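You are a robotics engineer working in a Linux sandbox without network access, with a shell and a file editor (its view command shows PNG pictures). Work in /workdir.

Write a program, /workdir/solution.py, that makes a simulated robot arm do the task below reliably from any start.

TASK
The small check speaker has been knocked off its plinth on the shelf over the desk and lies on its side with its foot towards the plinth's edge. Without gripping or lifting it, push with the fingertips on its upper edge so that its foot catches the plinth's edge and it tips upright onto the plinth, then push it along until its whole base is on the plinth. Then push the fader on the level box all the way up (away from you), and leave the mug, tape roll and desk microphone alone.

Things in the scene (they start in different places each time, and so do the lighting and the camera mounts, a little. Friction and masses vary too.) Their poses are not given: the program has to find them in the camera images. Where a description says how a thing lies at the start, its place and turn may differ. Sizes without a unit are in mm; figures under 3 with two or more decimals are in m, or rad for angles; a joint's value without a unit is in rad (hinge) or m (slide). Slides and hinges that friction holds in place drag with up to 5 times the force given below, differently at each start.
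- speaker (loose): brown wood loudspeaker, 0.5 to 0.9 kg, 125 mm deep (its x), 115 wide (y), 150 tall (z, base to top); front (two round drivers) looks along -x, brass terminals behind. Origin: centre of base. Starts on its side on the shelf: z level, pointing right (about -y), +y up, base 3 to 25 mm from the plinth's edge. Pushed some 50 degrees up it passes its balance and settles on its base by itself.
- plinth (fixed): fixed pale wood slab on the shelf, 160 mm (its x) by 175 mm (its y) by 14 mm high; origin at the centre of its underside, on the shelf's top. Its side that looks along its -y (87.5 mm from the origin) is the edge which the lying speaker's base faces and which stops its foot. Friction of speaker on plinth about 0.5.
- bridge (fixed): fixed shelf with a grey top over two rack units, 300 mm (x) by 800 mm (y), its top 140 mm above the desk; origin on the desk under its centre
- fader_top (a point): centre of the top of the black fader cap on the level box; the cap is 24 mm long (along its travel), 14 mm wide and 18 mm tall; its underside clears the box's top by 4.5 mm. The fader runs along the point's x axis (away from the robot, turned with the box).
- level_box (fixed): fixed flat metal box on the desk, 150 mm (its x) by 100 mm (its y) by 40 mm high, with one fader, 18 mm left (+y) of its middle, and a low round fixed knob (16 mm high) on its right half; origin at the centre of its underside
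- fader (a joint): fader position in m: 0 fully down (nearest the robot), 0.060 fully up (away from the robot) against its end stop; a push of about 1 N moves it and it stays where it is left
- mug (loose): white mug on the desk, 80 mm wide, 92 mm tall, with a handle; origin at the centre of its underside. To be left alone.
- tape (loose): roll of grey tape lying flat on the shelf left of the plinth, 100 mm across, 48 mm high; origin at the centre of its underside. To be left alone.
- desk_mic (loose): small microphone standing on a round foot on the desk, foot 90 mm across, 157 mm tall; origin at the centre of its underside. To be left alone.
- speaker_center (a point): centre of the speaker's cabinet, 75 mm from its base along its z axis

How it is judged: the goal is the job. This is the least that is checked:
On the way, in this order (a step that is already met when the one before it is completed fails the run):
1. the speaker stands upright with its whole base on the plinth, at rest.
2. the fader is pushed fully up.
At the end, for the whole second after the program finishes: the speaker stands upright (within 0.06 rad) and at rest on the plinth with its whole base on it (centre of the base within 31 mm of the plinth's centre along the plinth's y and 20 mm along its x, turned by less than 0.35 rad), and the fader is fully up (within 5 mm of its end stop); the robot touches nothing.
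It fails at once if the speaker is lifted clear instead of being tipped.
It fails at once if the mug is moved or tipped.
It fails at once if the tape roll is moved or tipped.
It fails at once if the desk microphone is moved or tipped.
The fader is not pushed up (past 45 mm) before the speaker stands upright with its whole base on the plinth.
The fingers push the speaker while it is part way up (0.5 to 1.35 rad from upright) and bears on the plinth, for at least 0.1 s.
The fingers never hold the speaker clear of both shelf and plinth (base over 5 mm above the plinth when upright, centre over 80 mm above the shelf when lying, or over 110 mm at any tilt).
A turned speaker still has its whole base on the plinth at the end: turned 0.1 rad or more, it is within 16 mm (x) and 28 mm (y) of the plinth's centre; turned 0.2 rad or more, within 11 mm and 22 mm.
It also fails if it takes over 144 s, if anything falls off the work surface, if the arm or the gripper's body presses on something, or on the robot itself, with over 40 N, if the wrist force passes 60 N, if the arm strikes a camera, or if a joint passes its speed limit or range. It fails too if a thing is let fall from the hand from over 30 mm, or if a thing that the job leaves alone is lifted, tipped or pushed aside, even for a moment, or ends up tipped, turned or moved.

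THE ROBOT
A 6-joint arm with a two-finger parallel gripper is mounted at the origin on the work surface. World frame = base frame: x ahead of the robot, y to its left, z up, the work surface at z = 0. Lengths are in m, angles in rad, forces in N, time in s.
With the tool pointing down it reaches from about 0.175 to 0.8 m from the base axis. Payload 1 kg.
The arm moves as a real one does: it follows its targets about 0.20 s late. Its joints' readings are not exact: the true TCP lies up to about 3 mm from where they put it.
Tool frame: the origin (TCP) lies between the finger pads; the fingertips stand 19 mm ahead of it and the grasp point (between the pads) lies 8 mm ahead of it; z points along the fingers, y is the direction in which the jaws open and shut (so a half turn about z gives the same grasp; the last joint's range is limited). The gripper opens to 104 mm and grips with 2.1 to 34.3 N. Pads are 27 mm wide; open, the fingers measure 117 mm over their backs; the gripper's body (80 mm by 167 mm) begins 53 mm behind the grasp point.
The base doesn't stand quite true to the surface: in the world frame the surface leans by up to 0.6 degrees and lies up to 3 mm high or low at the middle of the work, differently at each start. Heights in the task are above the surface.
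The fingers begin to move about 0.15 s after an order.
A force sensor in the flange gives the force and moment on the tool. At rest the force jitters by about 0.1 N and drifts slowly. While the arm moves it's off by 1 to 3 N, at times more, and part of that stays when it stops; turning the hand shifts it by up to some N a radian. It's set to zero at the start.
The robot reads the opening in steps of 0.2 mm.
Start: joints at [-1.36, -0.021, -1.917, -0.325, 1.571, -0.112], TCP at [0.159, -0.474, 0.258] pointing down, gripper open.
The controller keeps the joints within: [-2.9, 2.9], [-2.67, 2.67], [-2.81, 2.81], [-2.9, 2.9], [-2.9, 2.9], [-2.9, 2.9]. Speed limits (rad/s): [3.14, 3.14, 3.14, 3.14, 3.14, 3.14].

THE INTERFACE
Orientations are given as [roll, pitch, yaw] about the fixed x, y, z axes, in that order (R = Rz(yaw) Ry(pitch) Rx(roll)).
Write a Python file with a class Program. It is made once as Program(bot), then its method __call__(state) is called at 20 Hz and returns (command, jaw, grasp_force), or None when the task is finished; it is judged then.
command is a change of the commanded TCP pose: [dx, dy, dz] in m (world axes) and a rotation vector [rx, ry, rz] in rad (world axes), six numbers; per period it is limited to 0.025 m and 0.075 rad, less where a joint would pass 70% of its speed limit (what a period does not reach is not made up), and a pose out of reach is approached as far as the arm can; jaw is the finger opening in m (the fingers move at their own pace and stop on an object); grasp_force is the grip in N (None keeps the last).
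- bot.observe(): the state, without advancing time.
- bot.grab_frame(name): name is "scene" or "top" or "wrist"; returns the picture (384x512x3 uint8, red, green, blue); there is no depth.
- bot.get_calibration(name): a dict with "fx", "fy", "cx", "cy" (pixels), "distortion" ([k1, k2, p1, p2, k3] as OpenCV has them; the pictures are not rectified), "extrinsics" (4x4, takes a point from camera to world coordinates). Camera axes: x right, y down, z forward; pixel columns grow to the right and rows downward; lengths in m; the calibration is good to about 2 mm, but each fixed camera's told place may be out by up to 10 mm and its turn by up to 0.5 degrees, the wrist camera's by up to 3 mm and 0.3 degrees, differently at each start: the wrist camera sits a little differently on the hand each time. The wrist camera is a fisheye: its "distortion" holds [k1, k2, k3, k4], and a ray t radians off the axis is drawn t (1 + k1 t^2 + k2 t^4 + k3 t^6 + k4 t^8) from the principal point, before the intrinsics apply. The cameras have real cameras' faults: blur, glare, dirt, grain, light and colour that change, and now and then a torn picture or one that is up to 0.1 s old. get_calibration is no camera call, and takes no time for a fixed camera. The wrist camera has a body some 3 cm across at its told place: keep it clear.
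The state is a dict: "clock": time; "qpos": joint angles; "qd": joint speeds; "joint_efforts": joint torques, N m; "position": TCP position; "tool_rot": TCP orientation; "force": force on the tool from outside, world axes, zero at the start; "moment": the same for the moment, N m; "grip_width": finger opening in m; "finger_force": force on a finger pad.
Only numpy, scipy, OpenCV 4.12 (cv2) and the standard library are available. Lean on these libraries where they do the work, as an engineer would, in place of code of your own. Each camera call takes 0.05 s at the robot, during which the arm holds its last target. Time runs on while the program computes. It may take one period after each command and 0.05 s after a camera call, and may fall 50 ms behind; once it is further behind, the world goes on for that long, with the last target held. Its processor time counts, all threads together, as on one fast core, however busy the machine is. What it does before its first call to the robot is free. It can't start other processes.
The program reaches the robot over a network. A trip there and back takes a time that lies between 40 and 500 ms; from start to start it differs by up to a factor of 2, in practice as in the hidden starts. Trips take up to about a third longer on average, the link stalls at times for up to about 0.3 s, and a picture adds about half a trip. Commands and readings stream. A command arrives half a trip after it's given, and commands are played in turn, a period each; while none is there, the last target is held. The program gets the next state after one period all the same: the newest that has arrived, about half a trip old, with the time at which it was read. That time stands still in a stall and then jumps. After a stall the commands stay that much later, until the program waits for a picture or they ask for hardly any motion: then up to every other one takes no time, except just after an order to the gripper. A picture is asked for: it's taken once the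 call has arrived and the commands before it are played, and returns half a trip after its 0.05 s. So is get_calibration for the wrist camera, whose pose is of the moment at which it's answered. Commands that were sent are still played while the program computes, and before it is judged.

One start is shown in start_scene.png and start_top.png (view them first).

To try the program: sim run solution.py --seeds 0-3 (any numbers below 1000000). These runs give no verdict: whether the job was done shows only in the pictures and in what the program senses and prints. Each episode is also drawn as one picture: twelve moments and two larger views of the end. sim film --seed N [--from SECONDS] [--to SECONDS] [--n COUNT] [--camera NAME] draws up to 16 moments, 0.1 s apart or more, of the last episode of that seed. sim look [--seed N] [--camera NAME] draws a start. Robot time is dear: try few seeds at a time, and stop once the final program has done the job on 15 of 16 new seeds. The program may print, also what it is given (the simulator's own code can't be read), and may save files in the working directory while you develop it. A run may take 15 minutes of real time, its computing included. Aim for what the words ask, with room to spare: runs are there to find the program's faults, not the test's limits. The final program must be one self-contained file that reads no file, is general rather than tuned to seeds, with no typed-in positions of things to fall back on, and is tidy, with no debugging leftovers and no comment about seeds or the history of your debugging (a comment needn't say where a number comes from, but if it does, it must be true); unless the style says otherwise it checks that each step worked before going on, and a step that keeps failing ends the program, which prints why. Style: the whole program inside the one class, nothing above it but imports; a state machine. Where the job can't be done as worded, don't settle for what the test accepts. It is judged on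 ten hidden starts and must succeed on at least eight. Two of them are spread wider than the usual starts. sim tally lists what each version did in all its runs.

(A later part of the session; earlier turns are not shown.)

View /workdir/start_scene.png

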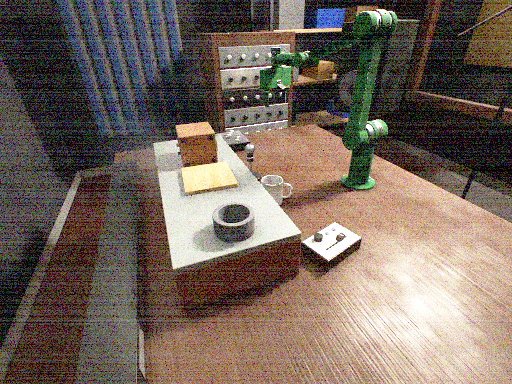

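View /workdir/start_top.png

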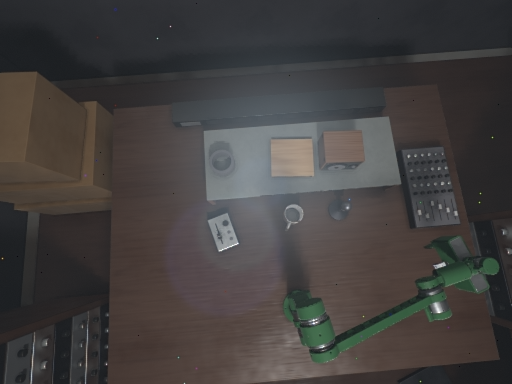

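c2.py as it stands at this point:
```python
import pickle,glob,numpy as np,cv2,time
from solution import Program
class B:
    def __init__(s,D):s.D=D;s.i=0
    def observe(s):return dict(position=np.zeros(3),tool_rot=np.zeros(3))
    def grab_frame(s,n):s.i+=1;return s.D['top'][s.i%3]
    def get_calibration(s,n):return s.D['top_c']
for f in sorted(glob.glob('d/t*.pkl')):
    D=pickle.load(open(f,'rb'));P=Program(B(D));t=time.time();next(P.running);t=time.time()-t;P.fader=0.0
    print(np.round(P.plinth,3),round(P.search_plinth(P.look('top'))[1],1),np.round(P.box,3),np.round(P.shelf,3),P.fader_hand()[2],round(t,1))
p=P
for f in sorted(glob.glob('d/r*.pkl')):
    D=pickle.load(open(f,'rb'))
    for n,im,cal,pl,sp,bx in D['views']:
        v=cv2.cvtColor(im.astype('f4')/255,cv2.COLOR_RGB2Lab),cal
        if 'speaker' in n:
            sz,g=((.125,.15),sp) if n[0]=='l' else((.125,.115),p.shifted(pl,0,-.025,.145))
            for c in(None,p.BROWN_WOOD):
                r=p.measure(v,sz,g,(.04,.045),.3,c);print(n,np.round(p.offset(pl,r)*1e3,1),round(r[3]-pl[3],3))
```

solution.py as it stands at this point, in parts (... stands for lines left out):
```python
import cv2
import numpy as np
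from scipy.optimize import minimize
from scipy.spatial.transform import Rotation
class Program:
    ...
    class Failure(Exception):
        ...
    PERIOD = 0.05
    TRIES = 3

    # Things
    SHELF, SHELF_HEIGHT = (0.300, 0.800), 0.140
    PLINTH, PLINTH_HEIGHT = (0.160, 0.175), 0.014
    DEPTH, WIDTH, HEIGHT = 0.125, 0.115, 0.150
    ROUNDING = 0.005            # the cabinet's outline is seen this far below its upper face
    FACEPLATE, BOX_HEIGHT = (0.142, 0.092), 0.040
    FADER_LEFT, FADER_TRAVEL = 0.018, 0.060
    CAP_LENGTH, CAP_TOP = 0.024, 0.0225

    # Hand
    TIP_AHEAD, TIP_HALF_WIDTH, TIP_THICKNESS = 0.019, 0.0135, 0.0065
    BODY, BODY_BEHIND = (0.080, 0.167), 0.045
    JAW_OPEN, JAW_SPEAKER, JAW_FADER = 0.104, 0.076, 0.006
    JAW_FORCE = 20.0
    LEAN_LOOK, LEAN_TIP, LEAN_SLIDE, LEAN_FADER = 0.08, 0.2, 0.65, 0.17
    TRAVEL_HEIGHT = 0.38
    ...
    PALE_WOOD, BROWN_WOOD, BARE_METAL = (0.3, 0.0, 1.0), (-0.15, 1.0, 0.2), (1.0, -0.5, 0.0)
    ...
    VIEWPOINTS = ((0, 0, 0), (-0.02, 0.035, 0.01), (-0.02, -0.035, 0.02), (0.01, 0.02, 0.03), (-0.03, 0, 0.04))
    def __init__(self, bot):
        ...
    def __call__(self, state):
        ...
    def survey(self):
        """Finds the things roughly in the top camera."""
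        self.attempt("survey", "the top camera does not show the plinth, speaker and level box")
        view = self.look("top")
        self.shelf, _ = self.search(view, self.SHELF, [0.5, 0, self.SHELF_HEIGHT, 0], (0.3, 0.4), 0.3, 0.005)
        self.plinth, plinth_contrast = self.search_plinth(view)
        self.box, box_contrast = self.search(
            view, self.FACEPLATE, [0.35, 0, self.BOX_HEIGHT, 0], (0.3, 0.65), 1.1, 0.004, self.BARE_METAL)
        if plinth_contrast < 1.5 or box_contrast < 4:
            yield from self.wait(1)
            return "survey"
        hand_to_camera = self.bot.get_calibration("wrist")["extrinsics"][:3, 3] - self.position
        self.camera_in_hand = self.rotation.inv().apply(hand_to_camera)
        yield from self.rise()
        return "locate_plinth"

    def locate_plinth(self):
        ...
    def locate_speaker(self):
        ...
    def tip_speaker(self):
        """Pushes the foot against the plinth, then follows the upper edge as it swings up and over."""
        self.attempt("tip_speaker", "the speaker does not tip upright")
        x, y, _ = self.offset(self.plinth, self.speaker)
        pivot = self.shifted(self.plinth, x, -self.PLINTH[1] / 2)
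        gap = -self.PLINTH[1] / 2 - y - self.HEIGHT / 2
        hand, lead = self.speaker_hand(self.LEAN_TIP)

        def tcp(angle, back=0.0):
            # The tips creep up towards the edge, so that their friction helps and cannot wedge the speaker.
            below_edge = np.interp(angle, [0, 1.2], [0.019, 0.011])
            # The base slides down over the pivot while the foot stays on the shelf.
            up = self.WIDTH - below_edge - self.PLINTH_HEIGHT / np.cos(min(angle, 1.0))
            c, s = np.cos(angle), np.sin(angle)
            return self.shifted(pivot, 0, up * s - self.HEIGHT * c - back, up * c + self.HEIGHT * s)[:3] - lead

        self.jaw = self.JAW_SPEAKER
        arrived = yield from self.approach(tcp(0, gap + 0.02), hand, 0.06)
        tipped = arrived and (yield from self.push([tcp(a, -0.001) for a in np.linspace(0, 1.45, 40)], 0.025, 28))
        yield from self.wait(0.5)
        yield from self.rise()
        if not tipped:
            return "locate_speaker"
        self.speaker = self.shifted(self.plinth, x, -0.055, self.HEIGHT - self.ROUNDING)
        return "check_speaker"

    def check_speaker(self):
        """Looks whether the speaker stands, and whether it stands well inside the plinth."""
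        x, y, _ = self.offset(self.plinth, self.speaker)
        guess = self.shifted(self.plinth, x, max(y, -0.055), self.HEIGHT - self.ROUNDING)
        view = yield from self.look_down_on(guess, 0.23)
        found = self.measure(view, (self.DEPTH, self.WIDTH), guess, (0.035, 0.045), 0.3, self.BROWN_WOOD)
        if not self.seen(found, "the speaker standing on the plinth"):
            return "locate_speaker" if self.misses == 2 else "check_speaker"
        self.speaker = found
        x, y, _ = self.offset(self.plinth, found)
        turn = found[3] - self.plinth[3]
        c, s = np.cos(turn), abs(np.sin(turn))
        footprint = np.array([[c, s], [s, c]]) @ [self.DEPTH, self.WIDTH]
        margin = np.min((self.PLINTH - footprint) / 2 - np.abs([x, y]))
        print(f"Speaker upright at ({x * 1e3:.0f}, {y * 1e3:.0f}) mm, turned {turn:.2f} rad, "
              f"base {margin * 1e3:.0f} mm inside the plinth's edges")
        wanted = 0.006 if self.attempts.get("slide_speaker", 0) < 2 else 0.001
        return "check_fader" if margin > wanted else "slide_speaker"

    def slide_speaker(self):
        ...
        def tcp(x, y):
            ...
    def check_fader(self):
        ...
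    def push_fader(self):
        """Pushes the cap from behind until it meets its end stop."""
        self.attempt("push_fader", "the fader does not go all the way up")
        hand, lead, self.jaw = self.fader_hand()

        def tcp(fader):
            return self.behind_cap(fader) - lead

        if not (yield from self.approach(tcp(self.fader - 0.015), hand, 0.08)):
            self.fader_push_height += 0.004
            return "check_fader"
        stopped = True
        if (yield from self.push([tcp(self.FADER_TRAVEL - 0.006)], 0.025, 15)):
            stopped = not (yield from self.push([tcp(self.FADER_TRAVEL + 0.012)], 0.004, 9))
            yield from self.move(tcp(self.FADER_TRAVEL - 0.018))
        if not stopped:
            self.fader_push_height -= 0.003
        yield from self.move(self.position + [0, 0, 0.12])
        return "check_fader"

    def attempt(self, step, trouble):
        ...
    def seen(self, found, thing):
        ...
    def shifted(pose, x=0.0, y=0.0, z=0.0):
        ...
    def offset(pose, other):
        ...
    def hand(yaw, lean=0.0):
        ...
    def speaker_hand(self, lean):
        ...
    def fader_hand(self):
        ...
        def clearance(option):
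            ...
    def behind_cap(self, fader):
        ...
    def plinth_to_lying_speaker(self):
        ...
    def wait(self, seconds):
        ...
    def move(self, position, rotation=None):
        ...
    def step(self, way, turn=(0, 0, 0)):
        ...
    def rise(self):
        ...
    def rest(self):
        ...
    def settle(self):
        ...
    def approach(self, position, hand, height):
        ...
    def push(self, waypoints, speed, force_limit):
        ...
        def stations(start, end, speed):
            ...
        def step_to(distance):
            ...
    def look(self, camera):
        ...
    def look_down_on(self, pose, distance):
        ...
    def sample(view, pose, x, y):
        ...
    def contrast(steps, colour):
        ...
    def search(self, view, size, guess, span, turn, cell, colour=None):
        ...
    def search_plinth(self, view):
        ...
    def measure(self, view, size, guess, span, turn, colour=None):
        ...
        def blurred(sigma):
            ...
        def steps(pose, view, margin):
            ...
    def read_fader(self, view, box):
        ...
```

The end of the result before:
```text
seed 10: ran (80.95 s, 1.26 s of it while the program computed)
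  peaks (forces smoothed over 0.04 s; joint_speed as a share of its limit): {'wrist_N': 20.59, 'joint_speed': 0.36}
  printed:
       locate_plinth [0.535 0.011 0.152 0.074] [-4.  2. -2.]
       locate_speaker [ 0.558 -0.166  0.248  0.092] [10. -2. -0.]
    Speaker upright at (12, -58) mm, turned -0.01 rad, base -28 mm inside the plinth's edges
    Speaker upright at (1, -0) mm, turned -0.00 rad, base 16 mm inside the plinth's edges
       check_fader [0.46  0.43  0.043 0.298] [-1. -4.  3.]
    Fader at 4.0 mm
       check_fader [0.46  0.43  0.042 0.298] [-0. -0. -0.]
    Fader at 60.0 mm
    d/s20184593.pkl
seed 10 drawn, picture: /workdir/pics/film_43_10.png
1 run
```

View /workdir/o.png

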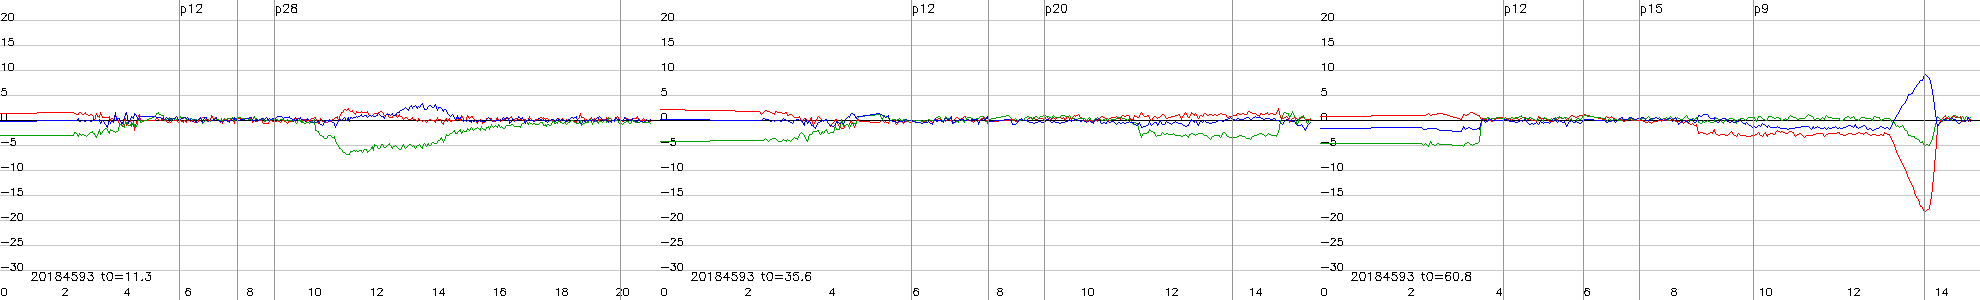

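```bash
cd /workdir; python3 c2.py | head -24 | cut -c1-100 > before.txt; cat > ed2.py <<'E'
s=open('solution.py').read()
def rep(a,b):
    global s
    assert s.count(a)==1,a
    s=s.replace(a,b)
rep('''    TRIES = 3
''','''    TRIES = 3
    WORK_CENTRE, WORK_SPAN = (0.42, 0.0), (0.36, 0.62)      # the area searched in the top picture
''')
rep('''    FACEPLATE, BOX''','''    LANDING = -0.055            # about where along the plinth's y a tipped speaker comes down
    FACEPLATE, BOX''')
rep('''        self.shelf, _ = self.search(view, self.SHELF, [0.5, 0, self.SHELF_HEIGHT, 0], (0.3, 0.4), 0.3, 0.005)
''','''        self.shelf, _ = self.search(
            view, self.SHELF, [*self.WORK_CENTRE, self.SHELF_HEIGHT, 0], self.WORK_SPAN, 0.3, 0.005)
''')
rep("[0.35, 0, self.BOX_HEIGHT, 0], (0.3, 0.65)","[*self.WORK_CENTRE, self.BOX_HEIGHT, 0], self.WORK_SPAN")
rep("x, -0.055, self","x, self.LANDING, self")
rep("max(y, -0.055)","max(y, self.LANDING)")
rep("so that their friction helps and cannot wedge the speaker","so that their friction helps the turn instead of wedging it")
rep('''        stopped = True
        if (yield from self.push([tcp(self.FADER_TRAVEL - 0.006)], 0.025, 15)):
            stopped = not (yield from self.push([tcp(self.FADER_TRAVEL + 0.012)], 0.004, 9))
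            yield from self.move(tcp(self.FADER_TRAVEL - 0.018))
        if not stopped:
            self.fader_push_height -= 0.003
''','''        if (yield from self.push([tcp(self.FADER_TRAVEL - 0.004)], 0.025, 15)):
            met_no_stop = yield from self.push([tcp(self.FADER_TRAVEL + 0.015)], 0.003, 9)
            if met_no_stop:
                self.fader_push_height -= 0.003
            yield from self.move(tcp(self.FADER_TRAVEL - 0.018))
''')
open('solution.py','w').write(s)
E
python3 ed2.py; python3 c2.py | head -24 | cut -c1-100 | paste -d'\n' before.txt - | head -48; awk 'length>120' solution.py
```

```text
[0.53  0.135 0.154 0.043] 8.3 [0.314 0.335 0.04  0.385] [0.565 0.06  0.14  0.   ] 0.006 2.1
[0.53  0.135 0.154 0.043] 8.3 [0.315 0.333 0.04  0.385] [0.565 0.06  0.14  0.   ] 0.006 1.8
[0.646 0.124 0.154 0.043] 4.9 [ 0.421  0.158  0.04  -0.33 ] [0.68  0.085 0.14  0.   ] 0.006 1.2
[0.646 0.124 0.154 0.043] 4.9 [ 0.42   0.161  0.04  -0.33 ] [0.68  0.085 0.14  0.   ] 0.006 1.6
[ 0.57  -0.003  0.154 -0.172] 4.8 [0.33  0.289 0.04  0.165] [ 0.615 -0.055  0.14   0.   ] 0.006 1.4
[ 0.57  -0.003  0.154 -0.172] 4.8 [0.331 0.289 0.04  0.165] [ 0.615 -0.055  0.14   0.   ] 0.006 1.8
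[0.535 0.009 0.154 0.086] 7.5 [0.465 0.431 0.04  0.275] [ 0.575 -0.08   0.14   0.   ] 0.006 1.3
[0.536 0.009 0.154 0.074] 7.5 [0.464 0.432 0.04  0.275] [ 0.574 -0.077  0.14  -0.012] 0.006 2.0
[0.572 0.184 0.154 0.098] 7.3 [0.332 0.315 0.04  0.275] [0.574 0.076 0.14  0.012] 0.006 1.4
[0.572 0.185 0.154 0.098] 7.2 [0.331 0.316 0.04  0.275] [0.574 0.077 0.14  0.012] 0.006 1.7
[0.584 0.156 0.154 0.129] 8.8 [ 0.367  0.304  0.04  -0.055] [0.61 0.05 0.14 0.  ] 0.006 1.7
[0.584 0.156 0.154 0.129] 8.8 [ 0.365  0.304  0.04  -0.055] [0.61 0.05 0.14 0.  ] 0.006 1.9
[0.55  0.167 0.154 0.086] 7.3 [ 0.34   0.307  0.04  -0.11 ] [0.59 0.07 0.14 0.  ] 0.006 1.2
[0.55  0.167 0.154 0.086] 7.3 [ 0.337  0.307  0.04  -0.11 ] [0.59 0.07 0.14 0.  ] 0.006 1.5
[ 0.581  0.157  0.154 -0.055] 8.8 [0.299 0.332 0.04  0.165] [ 0.606  0.104  0.14  -0.012] 0.006 1.4
[ 0.581  0.156  0.154 -0.055] 8.8 [0.297 0.329 0.04  0.22 ] [ 0.606  0.103  0.14  -0.012] 0.006 1.9
[0.574 0.257 0.154 0.05 ] 5.6 [0.327 0.323 0.04  0.385] [0.615 0.11  0.14  0.   ] 0.006 1.4
[0.574 0.257 0.154 0.05 ] 5.6 [0.326 0.323 0.04  0.44 ] [0.615 0.11  0.14  0.   ] 0.006 1.6
[0.616 0.015 0.154 0.106] 7.6 [0.389 0.374 0.04  0.22 ] [ 0.66 -0.05  0.14  0.  ] 0.006 1.2
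[0.616 0.015 0.154 0.106] 7.6 [0.39  0.374 0.04  0.22 ] [ 0.66 -0.05  0.14  0.  ] 0.006 1.6
[ 0.624  0.133  0.154 -0.04 ] 7.0 [ 0.388  0.378  0.04  -0.11 ] [ 0.665  0.028  0.14  -0.012] 0.006 
[ 0.624  0.134  0.154 -0.04 ] 7.1 [ 0.389  0.378  0.04  -0.11 ] [ 0.665  0.027  0.14  -0.012] 0.006 
[ 0.569  0.119  0.154 -0.16 ] 7.9 [ 0.353  0.286  0.04  -0.22 ] [0.59  0.036 0.14  0.012] 0.006 1.4
[ 0.569  0.119  0.154 -0.16 ] 7.9 [ 0.353  0.286  0.04  -0.22 ] [0.59  0.037 0.14  0.012] 0.006 1.9
[0.649 0.038 0.154 0.129] 8.0 [ 0.393  0.336  0.04  -0.33 ] [ 0.66  -0.045  0.14   0.   ] 0.006 1.3
[0.649 0.038 0.154 0.129] 8.0 [ 0.394  0.336  0.04  -0.275] [ 0.66  -0.045  0.14   0.   ] 0.006 1.9
[ 0.529  0.11   0.154 -0.141] 7.9 [0.317 0.294 0.04  0.275] [ 0.57  -0.001  0.14  -0.012] 0.006 1.3
[ 0.532  0.11   0.154 -0.129] 7.9 [0.32  0.296 0.04  0.275] [0.57 0.   0.14 0.  ] 0.006 1.6
[0.594 0.158 0.154 0.171] 7.6 [0.318 0.345 0.04  0.22 ] [0.615 0.06  0.14  0.   ] 0.006 1.7
[0.594 0.158 0.154 0.171] 7.6 [0.318 0.346 0.04  0.22 ] [0.615 0.06  0.14  0.   ] 0.006 1.8
[0.577 0.042 0.154 0.226] 6.4 [0.318 0.325 0.04  0.22 ] [0.605 0.011 0.14  0.012] 0.006 1.1
[0.577 0.043 0.154 0.226] 6.5 [0.317 0.324 0.04  0.165] [0.605 0.012 0.14  0.012] 0.006 1.6
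[0.612 0.086 0.154 0.031] 8.9 [0.318 0.312 0.04  0.44 ] [ 0.62  -0.041  0.14  -0.012] 0.006 1.4
[0.612 0.085 0.154 0.031] 8.9 [0.316 0.314 0.04  0.44 ] [ 0.62  -0.042  0.14  -0.012] 0.006 1.5
[ 0.613  0.089  0.154 -0.171] 8.3 [ 0.37   0.287  0.04  -0.055] [ 0.645 -0.055  0.14   0.   ] 0.006 
[ 0.613  0.089  0.154 -0.171] 8.3 [ 0.368  0.287  0.04  -0.055] [ 0.645 -0.055  0.14   0.   ] 0.006 
[ 0.572 -0.012  0.154  0.183] 6.1 [ 0.382  0.218  0.04  -0.165] [ 0.616 -0.049  0.14   0.012] 0.006 
[ 0.572 -0.011  0.154  0.183] 6.0 [ 0.38   0.218  0.04  -0.11 ] [ 0.616 -0.048  0.14   0.012] 0.006 
[ 0.57   0.065  0.154 -0.043] 8.0 [0.329 0.344 0.04  0.33 ] [0.6  0.02 0.14 0.  ] 0.006 1.4
[ 0.57   0.065  0.154 -0.043] 8.0 [0.327 0.345 0.04  0.33 ] [0.6  0.02 0.14 0.  ] 0.006 1.6
[ 0.536  0.091  0.154 -0.074] 9.0 [0.3   0.31  0.04  0.275] [ 0.55  -0.034  0.14   0.012] 0.006 1.3
[ 0.536  0.092  0.154 -0.074] 9.1 [0.301 0.31  0.04  0.33 ] [ 0.55  -0.033  0.14   0.012] 0.006 1.8
[ 0.637  0.192  0.154 -0.183] 5.5 [ 0.379  0.243  0.04  -0.055] [ 0.661  0.078  0.14  -0.012] 0.006 
[ 0.637  0.191  0.154 -0.183] 5.5 [0.38 0.24 0.04 0.  ] [ 0.661  0.077  0.14  -0.012] 0.006 1.9
[0.573 0.154 0.154 0.171] 3.6 [ 0.333  0.32   0.04  -0.11 ] [0.6   0.045 0.14  0.   ] 0.006 1.6
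[0.573 0.154 0.154 0.171] 3.6 [ 0.331  0.32   0.04  -0.11 ] [0.6   0.045 0.14  0.   ] 0.006 2.1
[0.562 0.116 0.154 0.129] 8.6 [ 0.316  0.326  0.04  -0.055] [0.595 0.015 0.14  0.   ] 0.006 1.5
[0.562 0.116 0.154 0.129] 8.6 [ 0.316  0.329  0.04  -0.11 ] [0.595 0.015 0.14  0.   ] 0.006 1.7
```

```bash
cd /workdir; sim run solution.py --seeds 2001-2004 | tee f1.txt; sim run solution.py --seeds 2005-2008 | tee f2.txt
cat > ends.py <<'E'
import sys,re,cv2,numpy as np
F=[m for f in sys.argv[1:] for m in re.findall(r'picture: (\S+)',open(f).read())]
T=[]
for f in F:
    im=cv2.imread(f);a=cv2.resize(im[50:200,60:240],(360,300));b=cv2.resize(im[500:650,960:1140],(360,300))
    t=np.hstack([a,b,im[740:1040,720:1060]]);cv2.putText(t,f[-8:-4],(5,20),0,.6,(0,255,255),2);T.append(t)
cv2.imwrite('o.png',np.vstack([np.hstack(T[i:i+2]) for i in range(0,len(T),2)]))
E
python3 ends.py f1.txt f2.txt
```

View /workdir/o.png

```text
seed 2001: ran (75.88 s, 1.83 s of it while the program computed)
  peaks (forces smoothed over 0.04 s; joint_speed as a share of its limit): {'wrist_N': 12.63, 'joint_speed': 0.36}
  printed:
    Speaker upright at (11, -56) mm, turned -0.01 rad, base -27 mm inside the plinth's edges
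    Speaker upright at (0, 2) mm, turned -0.00 rad, base 17 mm inside the plinth's edges
    Fader at 17.0 mm
    Fader at 59.5 mm
seed 2002: ran (85.31 s, 1.71 s of it while the program computed)
  peaks (forces smoothed over 0.04 s; joint_speed as a share of its limit): {'wrist_N': 19.12, 'joint_speed': 0.35}
  printed:
    Speaker upright at (-4, -57) mm, turned -0.01 rad, base -28 mm inside the plinth's edges
    Speaker upright at (-1, -0) mm, turned -0.00 rad, base 17 mm inside the plinth's edges
    Fader at 3.5 mm
    Fader at 60.0 mm
seed 2003: ran (80.55 s, 1.82 s of it while the program computed)
  peaks (forces smoothed over 0.04 s; joint_speed as a share of its limit): {'wrist_N': 16.27, 'joint_speed': 0.35}
  printed:
    Speaker upright at (-9, -56) mm, turned -0.00 rad, base -26 mm inside the plinth's edges
    Speaker upright at (-0, 1) mm, turned -0.00 rad, base 17 mm inside the plinth's edges
    Fader at 6.5 mm
    Fader at 59.5 mm
seed 2004: ran (82.7 s, 1.65 s of it while the program computed)
  peaks (forces smoothed over 0.04 s; joint_speed as a share of its limit): {'wrist_N': 16.82, 'joint_speed': 0.35}
  printed:
    Speaker upright at (2, -58) mm, turned -0.01 rad, base -29 mm inside the plinth's edges
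    Speaker upright at (-1, -0) mm, turned 0.00 rad, base 17 mm inside the plinth's edges
    Fader at 19.5 mm
    Fader at 60.5 mm
seed 2001 drawn, picture: /workdir/pics/film_47_2001.png
seed 2002 drawn, picture: /workdir/pics/film_47_2002.png
seed 2003 drawn, picture: /workdir/pics/film_47_2003.png
seed 2004 drawn, picture: /workdir/pics/film_47_2004.png
4 run
seed 2005: ran (75.38 s, 2.36 s of it while the program computed)
  peaks (forces smoothed over 0.04 s; joint_speed as a share of its limit): {'wrist_N': 13.54, 'joint_speed': 0.36}
  printed:
    Speaker upright at (6, -54) mm, turned -0.00 rad, base -24 mm inside the plinth's edges
    Speaker upright at (1, -4) mm, turned -0.00 rad, base 16 mm inside the plinth's edges
    Fader at 16.0 mm
    Fader at 59.5 mm
seed 2006: ran (75.54 s, 2.23 s of it while the program computed)
  peaks (forces smoothed over 0.04 s; joint_speed as a share of its limit): {'wrist_N': 14.52, 'joint_speed': 0.35}
  printed:
    Speaker upright at (-2, -57) mm, turned -0.00 rad, base -27 mm inside the plinth's edges
    Speaker upright at (-0, 1) mm, turned 0.00 rad, base 17 mm inside the plinth's edges
    Fader at 9.0 mm
    Fader at 59.5 mm
seed 2007: ran (76.14 s, 2.12 s of it while the program computed)
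  peaks (forces smoothed over 0.04 s; joint_speed as a share of its limit): {'wrist_N': 12.69, 'joint_speed': 0.36}
  printed:
    Speaker upright at (-8, -58) mm, turned -0.00 rad, base -28 mm inside the plinth's edges
    Speaker upright at (0, -3) mm, turned -0.00 rad, base 17 mm inside the plinth's edges
    Fader at 14.0 mm
    Fader at 59.5 mm
seed 2008: ran (79.36 s, 2.1 s of it while the program computed)
  peaks (forces smoothed over 0.04 s; joint_speed as a share of its limit): {'wrist_N': 13.97, 'joint_speed': 0.36}
  printed:
    Speaker upright at (15, -59) mm, turned -0.01 rad, base -29 mm inside the plinth's edges
    Speaker upright at (1, -2) mm, turned -0.00 rad, base 16 mm inside the plinth's edges
    Fader at 2.0 mm
    Fader at 60.0 mm
seed 2005 drawn, picture: /workdir/pics/film_51_2005.png
seed 2006 drawn, picture: /workdir/pics/film_51_2006.png
seed 2007 drawn, picture: /workdir/pics/film_51_2007.png
seed 2008 drawn, picture: /workdir/pics/film_51_2008.png
4 run
```

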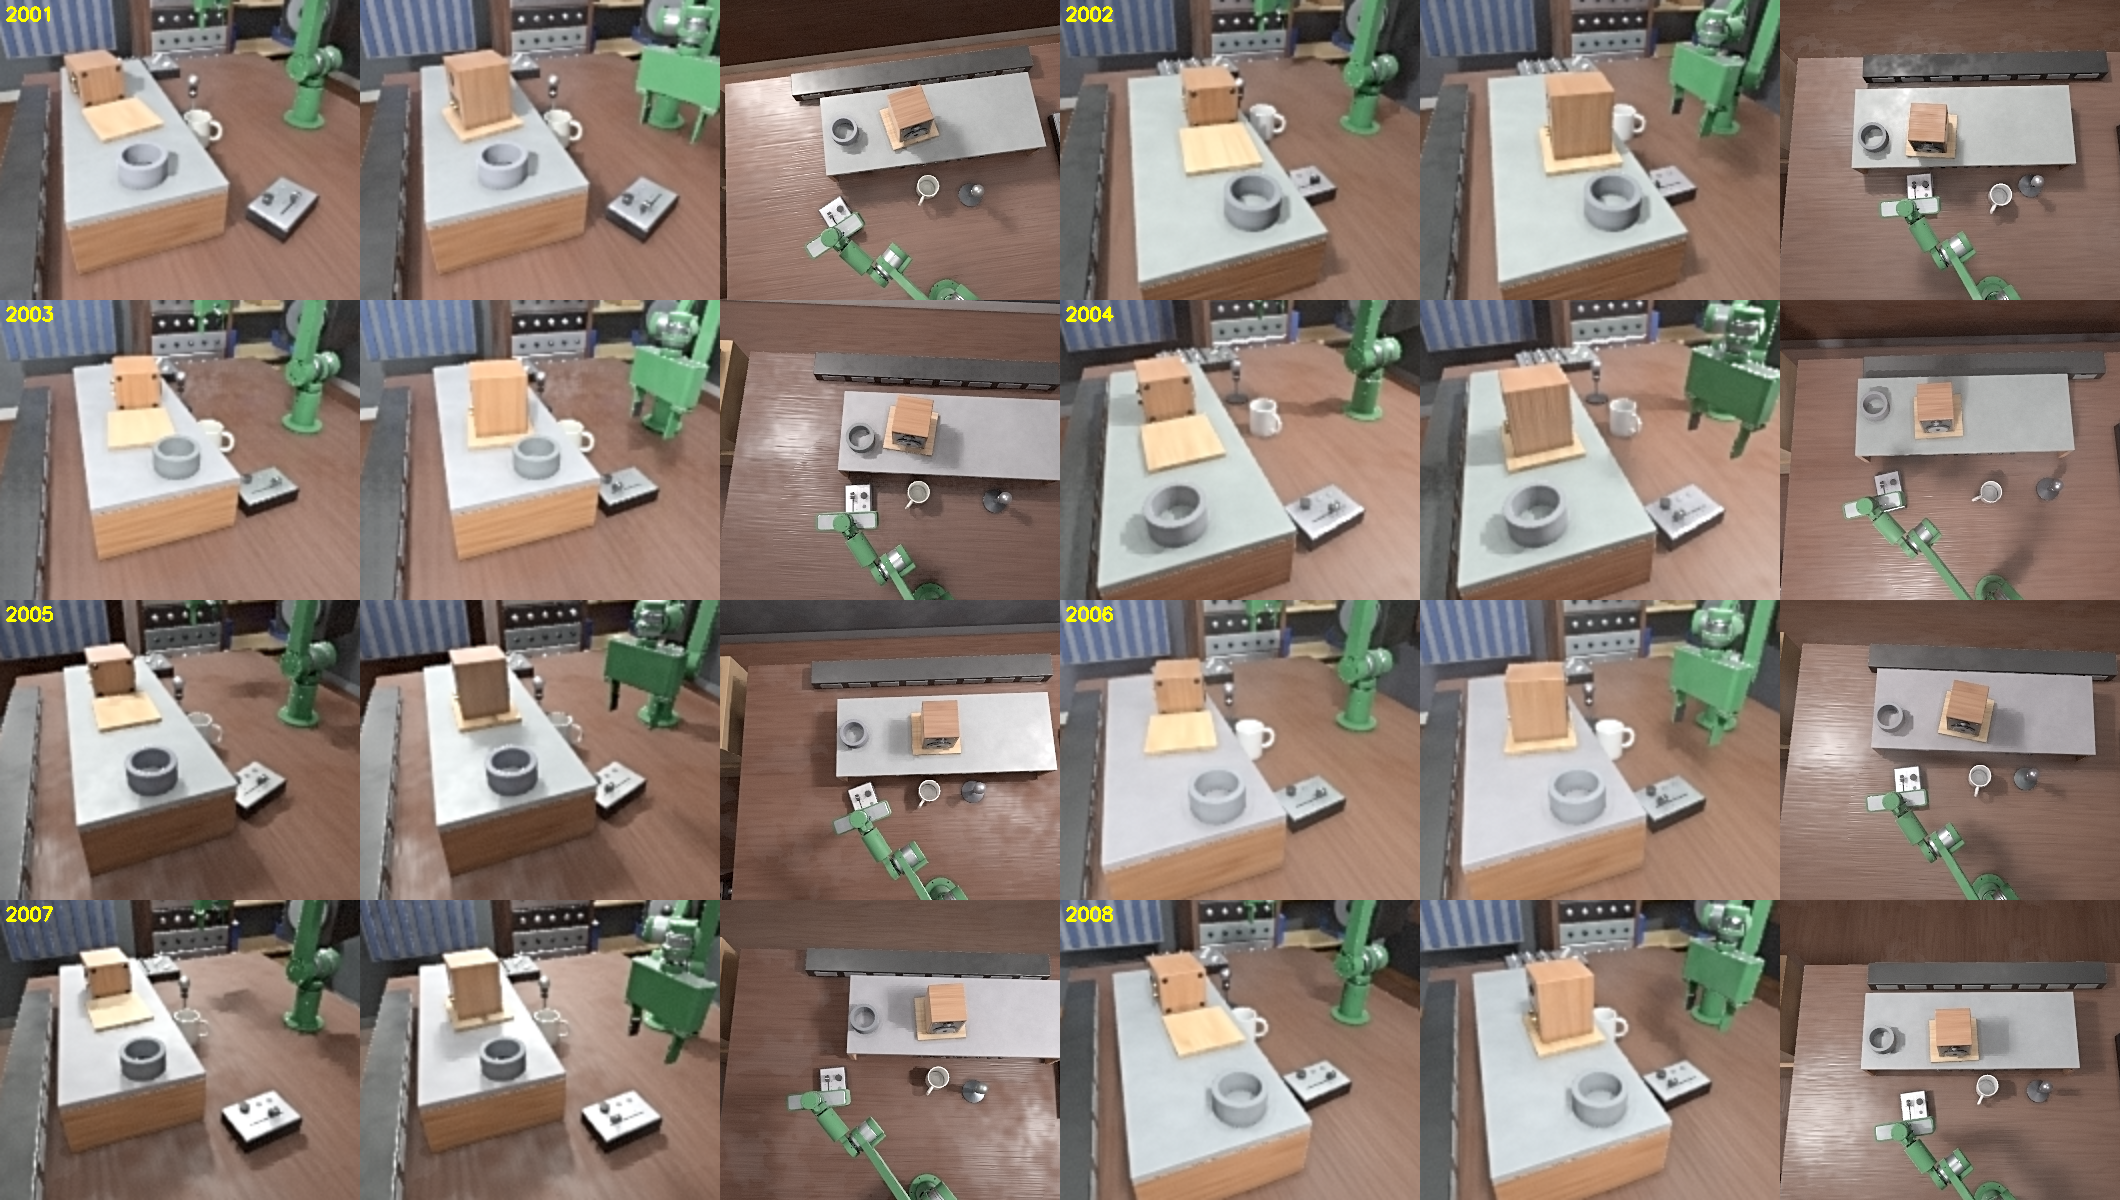

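```bash
cd /workdir; sim run solution.py --seeds 2009-2012 | tee f3.txt | grep -v drawn; sim run solution.py --seeds 2013-2016 | tee f4.txt | grep -v drawn; python3 ends.py f3.txt f4.txt; sim tally
```

View /workdir/o.png

```text
seed 2009: ran (76.62 s, 1.83 s of it while the program computed)
  peaks (forces smoothed over 0.04 s; joint_speed as a share of its limit): {'wrist_N': 12.25, 'joint_speed': 0.36}
  printed:
    Speaker upright at (-3, -58) mm, turned -0.01 rad, base -29 mm inside the plinth's edges
    Speaker upright at (0, -2) mm, turned -0.00 rad, base 17 mm inside the plinth's edges
    Fader at 13.5 mm
    Fader at 59.5 mm
seed 2010: ran (86.43 s, 1.97 s of it while the program computed)
  peaks (forces smoothed over 0.04 s; joint_speed as a share of its limit): {'wrist_N': 17.6, 'joint_speed': 0.34}
  printed:
    Speaker upright at (7, -56) mm, turned 0.01 rad, base -27 mm inside the plinth's edges
    Speaker upright at (0, -1) mm, turned 0.00 rad, base 17 mm inside the plinth's edges
    Fader at 13.0 mm
    Fader at 60.0 mm
seed 2011: ran (85.98 s, 1.96 s of it while the program computed)
  peaks (forces smoothed over 0.04 s; joint_speed as a share of its limit): {'wrist_N': 17.07, 'joint_speed': 0.36}
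  printed:
    Speaker upright at (9, -58) mm, turned -0.01 rad, base -28 mm inside the plinth's edges
    Speaker upright at (1, -3) mm, turned -0.00 rad, base 16 mm inside the plinth's edges
    Fader at 5.5 mm
    Fader at 60.5 mm
seed 2012: ran (87.92 s, 2.35 s of it while the program computed)
  peaks (forces smoothed over 0.04 s; joint_speed as a share of its limit): {'wrist_N': 12.58, 'joint_speed': 0.35}
  printed:
    Speaker upright at (-3, -58) mm, turned -0.01 rad, base -28 mm inside the plinth's edges
    Speaker upright at (-0, -0) mm, turned -0.00 rad, base 17 mm inside the plinth's edges
    Fader at 4.5 mm
    Fader at 60.0 mm
4 run
seed 2013: ran (74.8 s, 2.09 s of it while the program computed)
  peaks (forces smoothed over 0.04 s; joint_speed as a share of its limit): {'wrist_N': 14.43, 'joint_speed': 0.35}
  printed:
    Speaker upright at (10, -54) mm, turned -0.01 rad, base -25 mm inside the plinth's edges
    Speaker upright at (0, -1) mm, turned 0.00 rad, base 17 mm inside the plinth's edges
    Fader at 5.5 mm
    Fader at 59.5 mm
seed 2014: ran (82.66 s, 2.33 s of it while the program computed)
  peaks (forces smoothed over 0.04 s; joint_speed as a share of its limit): {'wrist_N': 17.26, 'joint_speed': 0.36}
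  printed:
    Speaker upright at (4, -58) mm, turned -0.00 rad, base -28 mm inside the plinth's edges
    Speaker upright at (1, -3) mm, turned 0.00 rad, base 17 mm inside the plinth's edges
    Fader at 7.0 mm
    Fader at 59.5 mm
seed 2015: ran (87.93 s, 1.79 s of it while the program computed)
  peaks (forces smoothed over 0.04 s; joint_speed as a share of its limit): {'wrist_N': 13.26, 'joint_speed': 0.36}
  printed:
    Speaker upright at (12, -57) mm, turned -0.01 rad, base -27 mm inside the plinth's edges
    Speaker upright at (0, 1) mm, turned -0.00 rad, base 17 mm inside the plinth's edges
    Fader at 9.5 mm
    Fader at 60.0 mm
seed 2016: ran (81.23 s, 2.03 s of it while the program computed)
  peaks (forces smoothed over 0.04 s; joint_speed as a share of its limit): {'wrist_N': 15.2, 'joint_speed': 0.36}
  printed:
    Speaker upright at (-1, -57) mm, turned 0.01 rad, base -28 mm inside the plinth's edges
    Speaker upright at (1, -3) mm, turned 0.00 rad, base 17 mm inside the plinth's edges
    Fader at 9.5 mm
    Fader at 59.5 mm
4 run
version 1, p0.py: 4 runs, on seeds 0-3; peak wrist force 0 N, highest fall 0 mm, largest shift of a thing to be left alone 0 mm
version 2, p1.py: 4 runs, on seeds 1-2,4-5; peak wrist force 1 N, highest fall 0 mm, largest shift of a thing to be left alone 0 mm
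version 3, dev.py: 2 runs, on seeds 1,3; peak wrist force 19 N, highest fall 0 mm, largest shift of a thing to be left alone 0 mm
version 4, p2.py: 24 runs, on seeds 10-33; peak wrist force 0 N, highest fall 0 mm, largest shift of a thing to be left alone 0 mm
version 5, dev.py: 4 runs, on seeds 100-103; peak wrist force 16 N, highest fall 0 mm, largest shift of a thing to be left alone 0 mm
version 6, dev2.py: 2 runs, on seeds 12-13; peak wrist force 17 N, highest fall 0 mm, largest shift of a thing to be left alone 0 mm
version 7, solution.py: 2 runs, on seeds 10-11; peak wrist force 21 N, highest fall 0 mm, largest shift of a thing to be left alone 0 mm
version 8, dev.py: 1 runs, on seeds 10; peak wrist force 21 N, highest fall 0 mm, largest shift of a thing to be left alone 0 mm
version 9, solution.py as it stands: 16 runs, on seeds 2001-2016; peak wrist force 19 N, highest fall 0 mm, largest shift of a thing to be left alone 0 mm
```

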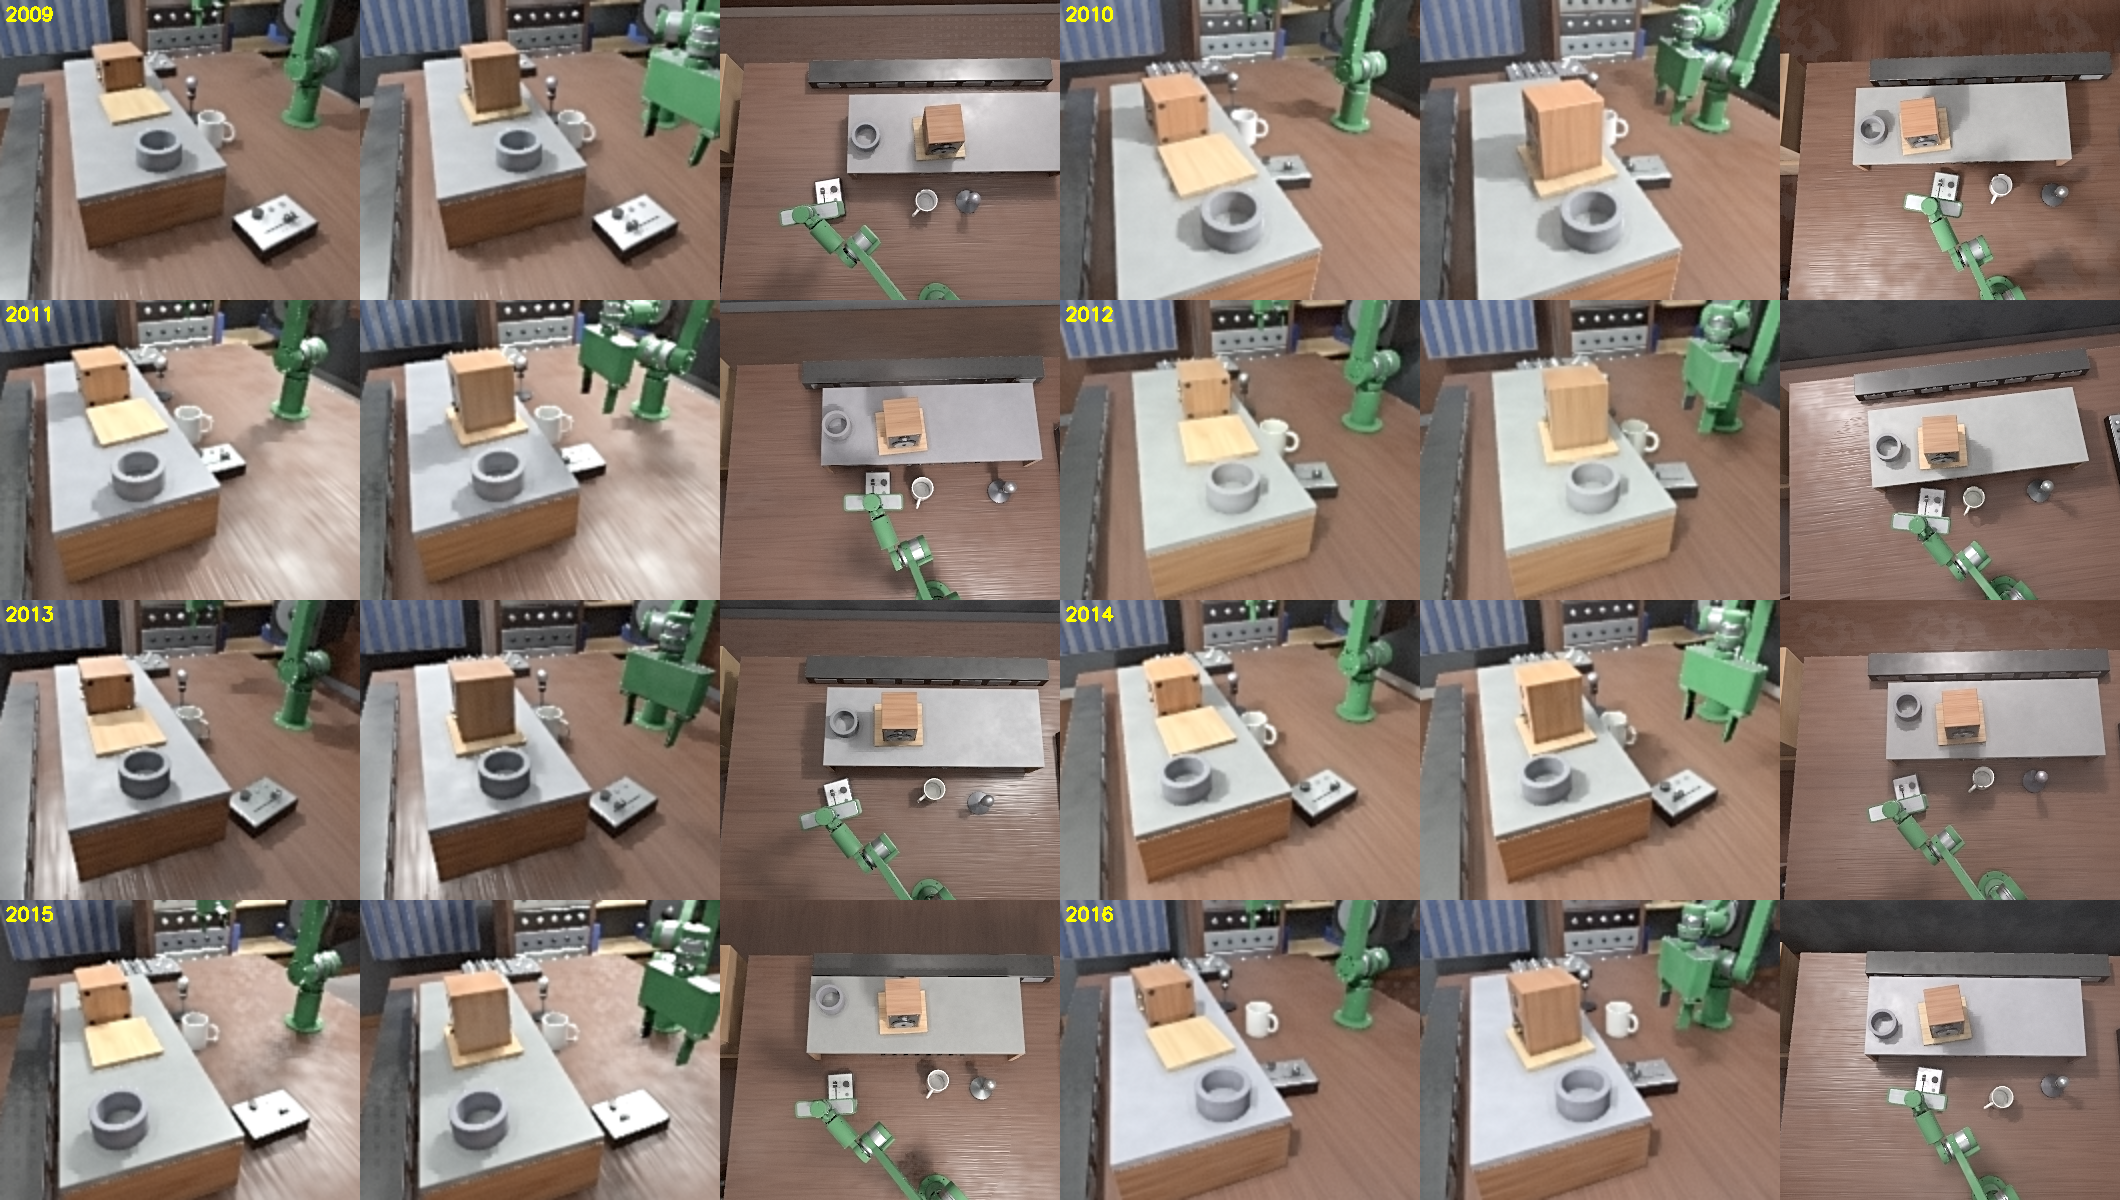

